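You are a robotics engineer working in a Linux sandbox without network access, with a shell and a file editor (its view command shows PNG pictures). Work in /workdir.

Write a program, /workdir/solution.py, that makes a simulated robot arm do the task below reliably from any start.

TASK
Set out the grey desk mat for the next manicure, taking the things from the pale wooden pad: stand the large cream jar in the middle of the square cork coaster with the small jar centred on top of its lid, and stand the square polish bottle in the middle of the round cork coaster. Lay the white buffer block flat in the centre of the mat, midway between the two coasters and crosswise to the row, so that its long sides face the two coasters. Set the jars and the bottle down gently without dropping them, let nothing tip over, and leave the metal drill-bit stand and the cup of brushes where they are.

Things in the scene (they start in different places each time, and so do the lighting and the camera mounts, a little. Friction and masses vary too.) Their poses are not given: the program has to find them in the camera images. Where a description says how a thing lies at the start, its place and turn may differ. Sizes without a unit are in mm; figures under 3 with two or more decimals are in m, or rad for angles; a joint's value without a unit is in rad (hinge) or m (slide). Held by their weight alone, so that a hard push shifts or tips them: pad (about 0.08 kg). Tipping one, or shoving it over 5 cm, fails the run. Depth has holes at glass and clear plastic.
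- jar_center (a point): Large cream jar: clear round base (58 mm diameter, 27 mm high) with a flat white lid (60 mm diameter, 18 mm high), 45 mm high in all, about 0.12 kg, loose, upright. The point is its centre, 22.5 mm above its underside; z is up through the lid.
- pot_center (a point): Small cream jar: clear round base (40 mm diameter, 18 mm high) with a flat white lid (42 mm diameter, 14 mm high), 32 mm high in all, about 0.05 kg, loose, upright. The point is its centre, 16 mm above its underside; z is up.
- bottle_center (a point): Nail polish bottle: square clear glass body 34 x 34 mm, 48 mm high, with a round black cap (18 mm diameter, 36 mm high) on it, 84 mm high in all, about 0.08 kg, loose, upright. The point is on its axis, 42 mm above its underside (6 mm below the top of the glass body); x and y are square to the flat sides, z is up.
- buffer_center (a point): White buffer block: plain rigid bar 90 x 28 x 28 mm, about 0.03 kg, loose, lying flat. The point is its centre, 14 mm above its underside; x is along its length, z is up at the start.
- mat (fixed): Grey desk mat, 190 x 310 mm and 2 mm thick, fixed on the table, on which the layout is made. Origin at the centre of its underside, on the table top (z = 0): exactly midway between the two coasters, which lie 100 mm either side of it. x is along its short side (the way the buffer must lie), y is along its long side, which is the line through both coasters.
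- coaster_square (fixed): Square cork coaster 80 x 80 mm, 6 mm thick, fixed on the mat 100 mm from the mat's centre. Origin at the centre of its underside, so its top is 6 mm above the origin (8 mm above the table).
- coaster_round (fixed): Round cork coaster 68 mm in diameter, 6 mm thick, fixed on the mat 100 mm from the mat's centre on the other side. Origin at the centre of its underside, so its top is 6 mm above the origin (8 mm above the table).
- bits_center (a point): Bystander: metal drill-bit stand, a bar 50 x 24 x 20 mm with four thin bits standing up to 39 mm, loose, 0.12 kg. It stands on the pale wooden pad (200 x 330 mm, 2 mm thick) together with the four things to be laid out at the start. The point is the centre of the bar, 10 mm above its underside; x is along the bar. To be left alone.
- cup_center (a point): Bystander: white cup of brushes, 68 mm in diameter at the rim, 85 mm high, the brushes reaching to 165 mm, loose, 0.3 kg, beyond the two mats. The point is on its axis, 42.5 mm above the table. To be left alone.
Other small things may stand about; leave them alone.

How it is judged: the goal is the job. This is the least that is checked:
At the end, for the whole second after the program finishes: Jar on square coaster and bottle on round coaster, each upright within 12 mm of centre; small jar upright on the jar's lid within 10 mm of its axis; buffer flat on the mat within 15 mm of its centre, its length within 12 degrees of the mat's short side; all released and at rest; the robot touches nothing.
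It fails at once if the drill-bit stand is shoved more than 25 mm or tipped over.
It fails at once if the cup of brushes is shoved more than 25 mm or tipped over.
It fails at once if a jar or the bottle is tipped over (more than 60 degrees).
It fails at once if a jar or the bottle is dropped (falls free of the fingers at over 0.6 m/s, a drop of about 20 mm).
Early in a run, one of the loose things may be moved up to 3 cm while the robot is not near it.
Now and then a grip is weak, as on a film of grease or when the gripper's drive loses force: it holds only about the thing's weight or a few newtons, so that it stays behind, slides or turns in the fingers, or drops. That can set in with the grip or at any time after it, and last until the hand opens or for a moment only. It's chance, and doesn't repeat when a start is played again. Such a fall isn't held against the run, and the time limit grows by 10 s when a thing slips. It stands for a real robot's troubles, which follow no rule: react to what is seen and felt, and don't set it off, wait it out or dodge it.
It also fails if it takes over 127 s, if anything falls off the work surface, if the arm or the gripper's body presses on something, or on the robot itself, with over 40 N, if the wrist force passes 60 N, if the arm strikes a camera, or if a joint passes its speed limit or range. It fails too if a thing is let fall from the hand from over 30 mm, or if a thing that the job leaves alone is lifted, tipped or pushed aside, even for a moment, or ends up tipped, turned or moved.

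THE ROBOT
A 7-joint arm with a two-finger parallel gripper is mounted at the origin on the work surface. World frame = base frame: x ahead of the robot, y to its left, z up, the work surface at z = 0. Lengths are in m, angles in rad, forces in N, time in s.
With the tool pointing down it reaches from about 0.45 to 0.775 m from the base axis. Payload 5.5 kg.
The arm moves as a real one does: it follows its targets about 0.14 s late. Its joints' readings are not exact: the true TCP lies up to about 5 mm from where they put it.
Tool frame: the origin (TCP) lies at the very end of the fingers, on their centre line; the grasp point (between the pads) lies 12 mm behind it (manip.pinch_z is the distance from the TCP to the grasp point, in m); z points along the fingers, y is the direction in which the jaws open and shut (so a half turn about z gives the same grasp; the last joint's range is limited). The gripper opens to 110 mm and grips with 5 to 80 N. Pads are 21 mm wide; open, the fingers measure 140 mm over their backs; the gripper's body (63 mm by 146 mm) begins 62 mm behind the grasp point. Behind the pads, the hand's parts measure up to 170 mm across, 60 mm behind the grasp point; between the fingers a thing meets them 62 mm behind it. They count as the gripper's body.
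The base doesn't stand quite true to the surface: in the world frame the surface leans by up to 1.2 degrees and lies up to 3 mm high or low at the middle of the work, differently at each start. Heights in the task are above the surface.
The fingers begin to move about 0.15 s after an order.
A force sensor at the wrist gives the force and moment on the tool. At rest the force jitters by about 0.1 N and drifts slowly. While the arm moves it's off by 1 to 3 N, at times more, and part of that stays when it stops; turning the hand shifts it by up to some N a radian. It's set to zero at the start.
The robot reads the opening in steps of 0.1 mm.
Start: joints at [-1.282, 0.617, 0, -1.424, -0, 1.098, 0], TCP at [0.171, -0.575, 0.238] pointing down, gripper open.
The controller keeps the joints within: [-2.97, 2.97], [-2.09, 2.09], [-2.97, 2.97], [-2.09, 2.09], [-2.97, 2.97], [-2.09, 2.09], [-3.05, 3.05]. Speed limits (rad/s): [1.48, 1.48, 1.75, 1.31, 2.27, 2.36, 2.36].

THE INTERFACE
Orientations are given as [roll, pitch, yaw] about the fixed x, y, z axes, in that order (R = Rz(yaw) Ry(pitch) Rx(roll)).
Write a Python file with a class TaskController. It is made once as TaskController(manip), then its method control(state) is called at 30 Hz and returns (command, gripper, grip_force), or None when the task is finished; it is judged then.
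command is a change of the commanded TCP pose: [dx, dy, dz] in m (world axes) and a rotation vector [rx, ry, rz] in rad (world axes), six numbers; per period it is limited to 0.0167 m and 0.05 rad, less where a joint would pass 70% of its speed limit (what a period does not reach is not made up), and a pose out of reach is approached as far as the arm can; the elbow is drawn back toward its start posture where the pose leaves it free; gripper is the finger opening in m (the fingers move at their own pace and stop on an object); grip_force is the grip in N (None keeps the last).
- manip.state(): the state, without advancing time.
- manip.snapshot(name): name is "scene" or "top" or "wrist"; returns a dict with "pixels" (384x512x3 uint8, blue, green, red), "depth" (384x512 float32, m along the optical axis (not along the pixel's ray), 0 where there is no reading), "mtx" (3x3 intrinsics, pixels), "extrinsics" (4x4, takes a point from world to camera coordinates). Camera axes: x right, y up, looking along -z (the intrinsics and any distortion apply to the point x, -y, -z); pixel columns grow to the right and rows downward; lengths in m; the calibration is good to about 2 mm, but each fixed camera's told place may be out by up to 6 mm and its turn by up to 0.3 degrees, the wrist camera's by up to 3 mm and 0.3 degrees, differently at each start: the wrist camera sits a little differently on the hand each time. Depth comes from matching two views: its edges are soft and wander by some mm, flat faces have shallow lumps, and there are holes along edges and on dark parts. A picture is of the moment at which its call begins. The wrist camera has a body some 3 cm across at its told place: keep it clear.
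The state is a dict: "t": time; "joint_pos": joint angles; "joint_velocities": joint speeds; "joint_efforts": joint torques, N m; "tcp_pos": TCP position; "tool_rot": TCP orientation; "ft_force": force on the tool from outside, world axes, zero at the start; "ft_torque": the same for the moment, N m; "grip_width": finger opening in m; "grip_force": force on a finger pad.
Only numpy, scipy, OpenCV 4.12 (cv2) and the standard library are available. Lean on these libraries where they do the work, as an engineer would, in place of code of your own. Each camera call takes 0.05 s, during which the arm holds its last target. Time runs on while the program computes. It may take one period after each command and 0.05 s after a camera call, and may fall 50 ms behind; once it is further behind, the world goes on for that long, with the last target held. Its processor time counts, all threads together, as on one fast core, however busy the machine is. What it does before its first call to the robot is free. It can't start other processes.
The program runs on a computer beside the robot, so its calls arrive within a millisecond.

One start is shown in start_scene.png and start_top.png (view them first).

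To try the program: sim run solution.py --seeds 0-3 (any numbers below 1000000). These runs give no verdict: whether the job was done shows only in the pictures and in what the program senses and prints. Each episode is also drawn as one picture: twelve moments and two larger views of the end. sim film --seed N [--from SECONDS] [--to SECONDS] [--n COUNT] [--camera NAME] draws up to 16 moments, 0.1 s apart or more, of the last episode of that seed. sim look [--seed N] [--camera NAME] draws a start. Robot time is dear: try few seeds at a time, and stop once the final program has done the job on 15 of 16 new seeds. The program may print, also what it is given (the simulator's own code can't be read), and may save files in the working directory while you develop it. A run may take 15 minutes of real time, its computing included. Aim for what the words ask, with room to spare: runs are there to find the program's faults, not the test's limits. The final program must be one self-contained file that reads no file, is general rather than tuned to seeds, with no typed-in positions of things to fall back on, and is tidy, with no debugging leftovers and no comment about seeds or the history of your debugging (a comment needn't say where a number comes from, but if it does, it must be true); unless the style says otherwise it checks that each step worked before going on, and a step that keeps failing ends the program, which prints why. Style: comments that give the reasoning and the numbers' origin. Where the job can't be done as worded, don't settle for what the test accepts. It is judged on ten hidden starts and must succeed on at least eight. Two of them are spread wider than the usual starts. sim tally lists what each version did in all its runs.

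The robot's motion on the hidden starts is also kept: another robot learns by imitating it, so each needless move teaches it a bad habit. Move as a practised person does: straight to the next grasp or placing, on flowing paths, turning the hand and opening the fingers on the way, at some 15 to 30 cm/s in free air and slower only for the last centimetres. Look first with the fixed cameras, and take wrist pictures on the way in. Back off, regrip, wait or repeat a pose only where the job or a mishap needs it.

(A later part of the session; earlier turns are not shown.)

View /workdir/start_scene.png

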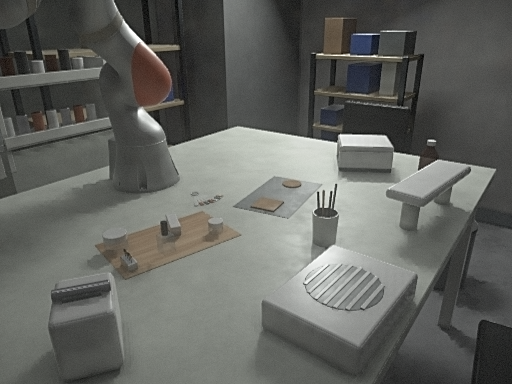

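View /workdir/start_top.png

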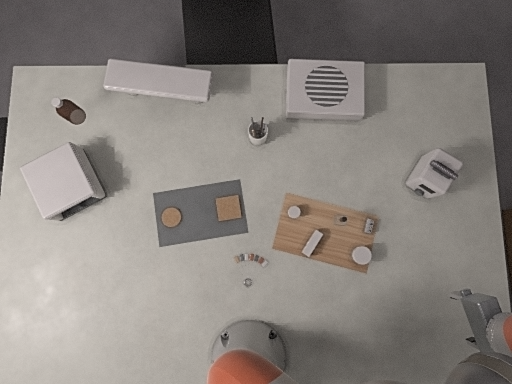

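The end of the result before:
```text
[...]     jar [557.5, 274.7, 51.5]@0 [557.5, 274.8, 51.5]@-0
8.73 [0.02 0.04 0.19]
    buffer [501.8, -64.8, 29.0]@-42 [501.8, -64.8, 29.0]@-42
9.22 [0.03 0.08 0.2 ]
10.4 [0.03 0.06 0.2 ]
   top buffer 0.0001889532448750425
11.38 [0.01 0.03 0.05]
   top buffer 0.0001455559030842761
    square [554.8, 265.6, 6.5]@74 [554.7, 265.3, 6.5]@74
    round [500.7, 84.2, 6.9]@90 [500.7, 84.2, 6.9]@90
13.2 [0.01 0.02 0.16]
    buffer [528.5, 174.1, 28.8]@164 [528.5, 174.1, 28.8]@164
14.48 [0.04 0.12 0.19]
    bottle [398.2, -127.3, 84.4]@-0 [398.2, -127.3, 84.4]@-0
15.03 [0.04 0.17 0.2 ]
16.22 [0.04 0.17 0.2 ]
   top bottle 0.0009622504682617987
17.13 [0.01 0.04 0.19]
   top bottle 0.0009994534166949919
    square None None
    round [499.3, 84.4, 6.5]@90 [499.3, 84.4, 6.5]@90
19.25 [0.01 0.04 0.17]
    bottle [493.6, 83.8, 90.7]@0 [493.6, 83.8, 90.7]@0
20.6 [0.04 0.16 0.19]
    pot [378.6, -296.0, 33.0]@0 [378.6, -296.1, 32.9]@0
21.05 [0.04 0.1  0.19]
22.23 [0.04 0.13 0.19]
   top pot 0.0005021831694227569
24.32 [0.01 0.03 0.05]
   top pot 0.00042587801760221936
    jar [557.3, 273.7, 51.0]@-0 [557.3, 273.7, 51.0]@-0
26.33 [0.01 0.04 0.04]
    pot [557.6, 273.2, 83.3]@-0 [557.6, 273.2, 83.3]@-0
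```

```bash
cd /workdir; sim run dev.py --seeds 1-4 > out.txt; grep -v "None$" out.txt
```

```text
seed 1: ran (27.76 s, 0.21 s of it while the program computed)
  peaks (forces smoothed over 0.04 s; joint_speed as a share of its limit): {'wrist_N': 12.15, 'joint_speed': 0.63}
  printed:
    /workdir/logs/2581640732_3789.pkl
    0.00 room buffer 0.0275 0.0560 1.4624
    3.39 see buffer [520.3, 130.9, 32.9]@11 d [3.6, -10.0, 1.4, 11.1]
    3.39 room buffer 0.0267 0.0560 0.0111
    4.44 gripped 0.0280 14.9860 [-0.0, -0.0, 0.1, 0.0]
    4.44 room buffer 0.0771 0.0560 0.0764
    4.81 top buffer 0.0209 0.0200
    5.92 top buffer 0.0208 0.0200
    5.92 see round [598.9, -49.1, 12.0]@90 d [-2.2, -0.1, 1.9, 0.0]
    5.92 room buffer 0.0790 0.0560 0.0000
    7.24 touch 0.2097 -0.0035 -0.0040
    7.41 room jar 0.0614 0.0880 0.0000
    7.84 see square [651.3, -241.2, 13.4]@15 d [-0.8, 1.8, 1.1, -4.0]
    7.84 see round [598.8, -47.9, 12.2]@90 d [-0.1, 1.3, 0.2, 0.0]
    7.84 see buffer [624.7, -144.6, 34.9]@15 d [-0.7, 1.4, 0.7, 1.0]
    7.84 place error buffer [-0.3, -0.1, 0.1] 0.1920
    8.89 see jar [429.9, 48.3, 50.3]@-0 d [-0.7, 1.1, -0.9, -0.0]
    8.89 room jar 0.0614 0.0880 0.0000
    10.04 gripped 0.0597 14.9934 [-0.0, -0.0, 0.2, 0.0]
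    10.04 room jar 0.0271 0.0880 0.0000
    10.41 top jar 0.0265 0.0260
    11.82 top jar 0.0265 0.0260
    11.82 see square [651.5, -241.4, 12.9]@15 d [0.3, -0.2, -0.5, 2.7]
    11.82 room jar 0.0274 0.0880 0.0000
    12.88 touch 10.1609 -0.0001 -0.0020
    13.04 room bottle 0.0839 0.0460 0.0000
    13.51 see jar [651.3, -240.2, 58.2]@15 d [-0.2, 1.2, 0.3, 0.0]
    13.51 place error jar [-0.2, 1.2, 0.3] 0.0000
    15.36 see bottle [438.4, 213.1, 88.0]@-0 d [1.0, 0.1, 3.8, 0.0]
    15.36 see pot [533.9, 290.7, 35.3]@-0 d [0.5, -0.1, -2.3, -0.0]
    15.36 room bottle 0.0849 0.0460 0.0000
    16.51 gripped 0.0177 14.9501 [-0.0, -0.0, 0.1, -0.0]
    16.51 room bottle 0.0499 0.0460 0.0000
    16.88 top bottle 0.0302 0.0290
    18.06 top bottle 0.0300 0.0290
    18.06 see round [598.6, -49.3, 12.0]@90 d [-0.4, -1.2, 0.2, 0.0]
    18.06 room bottle 0.0509 0.0460 0.0000
    19.14 touch 4.7706 -0.0006 -0.0025
    19.31 room pot 1.0000 0.0700 0.0000
    19.88 see bottle [598.6, -47.8, 96.1]@15 d [-0.0, 1.5, 0.1, 0.0]
    19.88 place error bottle [-0.0, 1.5, 0.1] 0.0000
    21.02 see pot [534.0, 290.3, 36.1]@-0 d [0.1, -0.5, 0.9, -0.0]
    21.02 room pot 1.0000 0.0700 0.0000
    22.11 gripped 0.0415 15.0111 [-0.0, -0.0, 0.2, -0.0]
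    22.11 room pot 0.0484 0.0700 0.0000
    22.48 top pot 0.0227 0.0220
    24.46 top pot 0.0227 0.0220
    24.46 see jar [650.3, -240.3, 57.9]@15 d [-1.0, -0.1, -0.3, 0.0]
    24.46 room pot 0.0481 0.0700 0.0000
    25.54 touch 12.6326 -0.0004 -0.0025
    26.18 see pot [650.7, -239.0, 90.4]@15 d [0.4, 1.2, 0.4, 0.0]
    26.18 place error pot [0.4, 1.2, 0.4] 0.0000
    All four things are in place.
seed 2: ran (29.36 s, 0.21 s of it while the program computed)
  peaks (forces smoothed over 0.04 s; joint_speed as a share of its limit): {'wrist_N': 11.23, 'joint_speed': 0.49}
  printed:
    /workdir/logs/2581598709_3791.pkl
    0.00 room buffer 0.0358 0.0560 1.5183
    2.46 see buffer [558.6, -244.0, 26.3]@14 d [-7.2, -3.1, -0.5, -0.4]
    2.46 see jar [478.9, -167.3, 43.1]@-0 d [-7.1, -4.4, 0.0, 0.0]
    2.46 room buffer 0.0353 0.0560 -0.0004
    3.58 gripped 0.0280 14.9960 [-0.0, 0.0, 0.2, -0.0]
    3.58 room buffer 1.0000 0.0560 -0.4828
    3.94 top buffer 0.0200 0.0200
    5.92 top buffer 0.0201 0.0200
    5.92 see square [487.0, 206.3, 5.0]@76 d [-1.3, -1.1, 0.6, 1.5]
    5.92 room buffer 1.0000 0.0560 0.0000
    7.14 touch 11.7734 -0.0024 -0.0039
    7.31 room jar 0.0375 0.0880 0.0000
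    7.74 see square [487.4, 207.2, 5.6]@75 d [0.3, 0.9, 0.6, -11.3]
    7.74 see round [536.9, 400.4, 3.7]@90 d [0.7, -0.7, -1.1, 0.0]
    7.74 see buffer [510.5, 302.7, 26.7]@-14 d [-1.0, -1.0, -0.2, -0.8]
    7.74 place error buffer [-1.6, -1.1, 0.0] 0.1800
    9.49 see jar [477.5, -166.6, 43.7]@-0 d [-1.4, 0.7, 0.6, 0.0]
    9.49 see pot [557.6, -95.7, 29.7]@-0 d [-2.2, -0.2, 0.2, -0.0]
    9.49 room jar 0.0365 0.0880 0.0000
    10.64 gripped 0.0597 14.9865 [-0.0, 0.0, 0.1, 0.0]
    10.64 room jar 0.0253 0.0880 0.0000
    11.01 top jar 0.0238 0.0260
    12.46 top jar 0.0238 0.0260
    12.46 see square [486.8, 206.8, 4.1]@75 d [-0.6, -0.3, -1.4, 4.9]
    12.46 room jar 0.0258 0.0880 0.0000
    13.47 touch 9.4192 0.0005 -0.0015
    13.64 room bottle 0.0670 0.0460 0.0000
    14.11 see jar [486.2, 205.7, 49.7]@-14 d [-0.7, -1.1, 0.6, 0.0]
    14.11 place error jar [-0.7, -1.1, 0.6] 0.0000
    16.09 see bottle [465.5, -326.8, 82.3]@-0 d [-1.7, 1.7, 4.7, -0.0]
    16.09 room bottle 0.0700 0.0460 0.0000
    17.21 gripped 0.0177 14.9626 [-0.0, 0.0, 0.2, 0.0]
    17.21 room bottle 0.0280 0.0460 0.0000
    17.57 top bottle 0.0295 0.0290
    20.02 top bottle 0.0296 0.0290
    20.02 see round [537.2, 399.4, 3.3]@90 d [0.9, -0.7, 1.1, 0.0]
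    20.02 room bottle 0.0292 0.0460 0.0000
    21.04 touch 6.9337 0.0005 -0.0015
    21.21 room pot 0.1063 0.0700 0.0000
    21.74 see bottle [537.1, 398.9, 88.1]@-14 d [-0.1, -0.5, 0.8, 0.0]
    21.74 place error bottle [-0.1, -0.5, 0.8] 0.0000
    23.43 see pot [558.7, -95.9, 30.7]@-0 d [1.1, -0.2, 1.0, -0.0]
    23.43 room pot 0.1058 0.0700 0.0000
    24.51 gripped 0.0415 15.0017 [-0.0, 0.0, 0.2, 0.0]
    24.51 room pot 0.0489 0.0700 0.0000
    24.88 top pot 0.0217 0.0220
    26.09 top pot 0.0217 0.0220
    26.09 room pot 0.0489 0.0700 0.0000
    27.14 touch 4.8448 -0.0000 -0.0020
    27.77 see pot [485.5, 205.0, 81.6]@-14 d [-0.7, -0.7, -0.1, 0.0]
    27.77 place error pot [-0.7, -0.7, -0.1] 0.0000
    All four things are in place.
seed 3: ran (32.62 s, 0.21 s of it while the program computed)
  peaks (forces smoothed over 0.04 s; joint_speed as a share of its limit): {'wrist_N': 11.31, 'joint_speed': 0.53}
  printed:
    /workdir/logs/2581587625_3792.pkl
    0.00 room buffer 0.0342 0.0560 1.2127
    3.69 see buffer [551.1, 229.7, 27.2]@-4 d [2.4, -0.9, -1.2, 0.7]
    3.69 see jar [446.7, 191.0, 44.5]@-0 d [9.9, 0.3, -0.2, 0.0]
    3.69 see bottle [486.6, 337.6, 83.1]@-0 d [1.9, -1.1, 1.8, 0.0]
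    3.69 room buffer 0.0342 0.0560 0.0007
    4.81 gripped 0.0280 14.9752 [-0.0, -0.0, 0.2, 0.0]
    4.81 room buffer 1.0000 0.0560 0.1223
    5.17 top buffer 0.0200 0.0200
    7.03 top buffer 0.0200 0.0200
    7.03 room buffer 1.0000 0.0560 0.0000
    8.01 touch 6.1083 0.0010 -0.0010
    8.18 room jar 0.0418 0.0880 0.0000
    8.61 see square [519.3, -189.3, 4.4]@2 d [-4.6, 2.3, 1.4, 0.2]
    8.61 see round [529.1, -388.7, 3.7]@90 d [-5.5, 2.4, 1.2, 0.0]
    8.61 see buffer [528.6, -292.1, 25.9]@183 d [-0.6, -0.8, 1.1, 0.3]
    8.61 place error buffer [4.4, -3.1, -0.1] 0.2742
    10.43 see jar [437.0, 191.5, 44.2]@-0 d [-9.6, 0.6, -0.3, -0.0]
    10.43 room jar 0.0509 0.0880 0.0000
    11.57 gripped 0.0597 14.9955 [-0.0, -0.0, 0.1, 0.0]
    11.57 room jar 0.0302 0.0880 0.0000
    11.94 top jar 0.0260 0.0260
    13.49 top jar 0.0260 0.0260
    13.49 see square [518.4, -189.3, 4.3]@2 d [-0.9, -0.0, -0.1, 3.5]
    13.49 room jar 0.0302 0.0880 0.0000
    14.57 touch 12.7592 -0.0005 -0.0025
    14.74 room bottle 0.0772 0.0460 0.0000
    15.21 see jar [518.1, -189.7, 49.2]@183 d [-0.3, -0.4, -0.1, 0.0]
    15.21 place error jar [-0.3, -0.4, -0.1] 0.0000
    17.16 see bottle [486.6, 338.2, 83.1]@-0 d [-0.1, 0.5, 0.0, 0.0]
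    17.16 room bottle 0.0768 0.0460 0.0000
    18.34 gripped 0.0177 14.9725 [-0.0, -0.0, 0.1, 0.0]
    18.34 room bottle 0.0552 0.0460 0.0000
    18.71 top bottle 0.0294 0.0290
    21.19 top bottle 0.0295 0.0290
    21.19 see round [527.5, -388.3, 3.7]@90 d [-0.8, 0.4, 0.1, 0.0]
    21.19 room bottle 0.0549 0.0460 0.0000
    22.31 touch 12.3131 -0.0010 -0.0030
    22.48 room pot 0.0270 0.0700 0.0000
    23.04 see bottle [527.8, -388.8, 87.2]@183 d [0.3, -0.4, -0.5, 0.0]
    23.04 place error bottle [0.3, -0.4, -0.5] 0.0000
    25.69 see pot [598.1, 383.0, 31.3]@0 d [-0.5, -0.7, -1.0, -0.0]
    25.69 room pot 0.0274 0.0700 0.0000
    26.81 gripped 0.0415 15.0029 [-0.0, -0.0, 0.1, 0.0]
    26.81 room pot 0.0511 0.0700 0.0000
    27.18 top pot 0.0223 0.0220
    29.32 top pot 0.0223 0.0220
    29.32 see jar [517.2, -189.4, 49.3]@183 d [-0.9, 0.3, 0.1, 0.0]
    29.32 room pot 0.0515 0.0700 0.0000
    30.41 touch 6.7342 -0.0005 -0.0025
    31.04 see pot [517.9, -189.0, 81.1]@183 d [0.7, 0.5, -0.2, 0.0]
    31.04 place error pot [0.7, 0.5, -0.2] 0.0000
    All four things are in place.
seed 4: ran (28.52 s, 0.2 s of it while the program computed)
  peaks (forces smoothed over 0.04 s; joint_speed as a share of its limit): {'wrist_N': 12.04, 'joint_speed': 0.49}
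  printed:
    /workdir/logs/2581618017_3790.pkl
    0.00 room buffer 0.0370 0.0560 -1.2697
    2.85 see buffer [662.4, -157.9, 32.8]@34 d [-3.7, -7.6, -0.6, 3.0]
    2.85 see jar [574.9, -70.5, 49.2]@0 d [-2.8, -8.1, -0.0, 0.0]
    2.85 room buffer 0.0362 0.0560 0.0030
    3.90 gripped 0.0280 14.9927 [-0.0, 0.0, 0.1, -0.0]
    3.90 room buffer 1.0000 0.0560 2.2921
    4.27 top buffer 0.0197 0.0200
    6.22 top buffer 0.0197 0.0200
    6.22 see square [421.5, 175.4, 9.9]@76 d [4.4, -0.3, -1.9, -0.4]
    6.22 see round [470.6, 368.7, 8.6]@90 d [2.8, -0.5, -2.4, 0.0]
    6.22 room buffer 1.0000 0.0560 0.0077
    7.27 touch 9.4955 -0.0000 -0.0020
    7.43 room bottle 0.0185 0.0460 -0.3491
    7.87 see square [422.8, 177.2, 10.1]@76 d [1.3, 1.8, 0.2, 0.7]
    7.87 see round [471.9, 369.6, 8.9]@90 d [1.3, 0.9, 0.3, 0.0]
    7.87 see buffer [445.2, 271.4, 31.4]@-14 d [-0.9, -0.6, 0.1, 3.8]
    7.87 place error buffer [-2.2, -2.0, -0.1] 0.2772
    9.28 see bottle [673.8, -0.5, 87.9]@-0 d [5.8, 0.1, 2.0, -0.0]
    9.28 see jar [580.5, -69.7, 50.0]@0 d [5.5, 0.8, 0.8, 0.0]
    9.28 room bottle 0.0127 0.0460 0.0000
    10.43 gripped 0.0177 14.9947 [-0.0, 0.0, 0.1, 0.0]
    10.43 room bottle 0.0558 0.0460 0.0000
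    10.80 top bottle 0.0291 0.0290
    12.55 top bottle 0.0291 0.0290
    12.55 room bottle 0.0558 0.0460 0.0000
    13.63 touch 11.8631 -0.0005 -0.0025
    13.80 room jar 0.0811 0.0880 0.0000
    14.37 see round [471.9, 368.4, 9.4]@90 d [-0.1, -1.2, 0.4, 0.0]
    14.37 see bottle [472.1, 369.2, 92.7]@-14 d [0.2, -0.4, -0.3, 0.0]
    14.37 place error bottle [0.2, 0.8, -0.7] 0.0000
    15.92 see jar [579.6, -69.7, 49.6]@0 d [-0.9, -0.0, -0.4, -0.0]
    15.92 room jar 0.0809 0.0880 0.0000
    17.07 gripped 0.0596 14.9968 [-0.0, 0.0, 0.1, 0.0]
    17.07 room jar 0.0248 0.0880 0.0000
    17.43 top jar 0.0255 0.0260
    18.58 top jar 0.0256 0.0260
    18.58 room jar 0.0248 0.0880 0.0000
    19.70 touch 9.5387 -0.0011 -0.0030
    19.87 room pot 0.0555 0.0700 0.0000
    20.37 see jar [422.7, 174.9, 54.7]@-14 d [-0.1, -1.1, -0.8, 0.0]
    20.37 place error jar [-0.1, -1.1, -0.8] 0.0000
    21.88 see pot [567.3, -234.4, 36.9]@-0 d [4.3, 0.3, -0.2, -0.0]
    21.88 room pot 0.0523 0.0700 0.0000
    23.00 gripped 0.0415 15.0090 [-0.0, 0.0, 0.1, 0.0]
    23.00 room pot 0.0479 0.0700 0.0000
    23.37 top pot 0.0218 0.0220
    25.02 top pot 0.0218 0.0220
    25.02 room pot 0.0479 0.0700 0.0000
    26.30 touch 0.5132 -0.0033 -0.0040
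    26.93 see pot [422.8, 173.8, 86.7]@-14 d [0.1, -1.1, -0.0, 0.0]
    26.93 place error pot [0.1, -1.1, -0.0] 0.0000
    All four things are in place.
seed 1 drawn, picture: /workdir/pics/film_13_1.png
seed 2 drawn, picture: /workdir/pics/film_13_2.png
seed 3 drawn, picture: /workdir/pics/film_13_3.png
seed 4 drawn, picture: /workdir/pics/film_13_4.png
4 run
```

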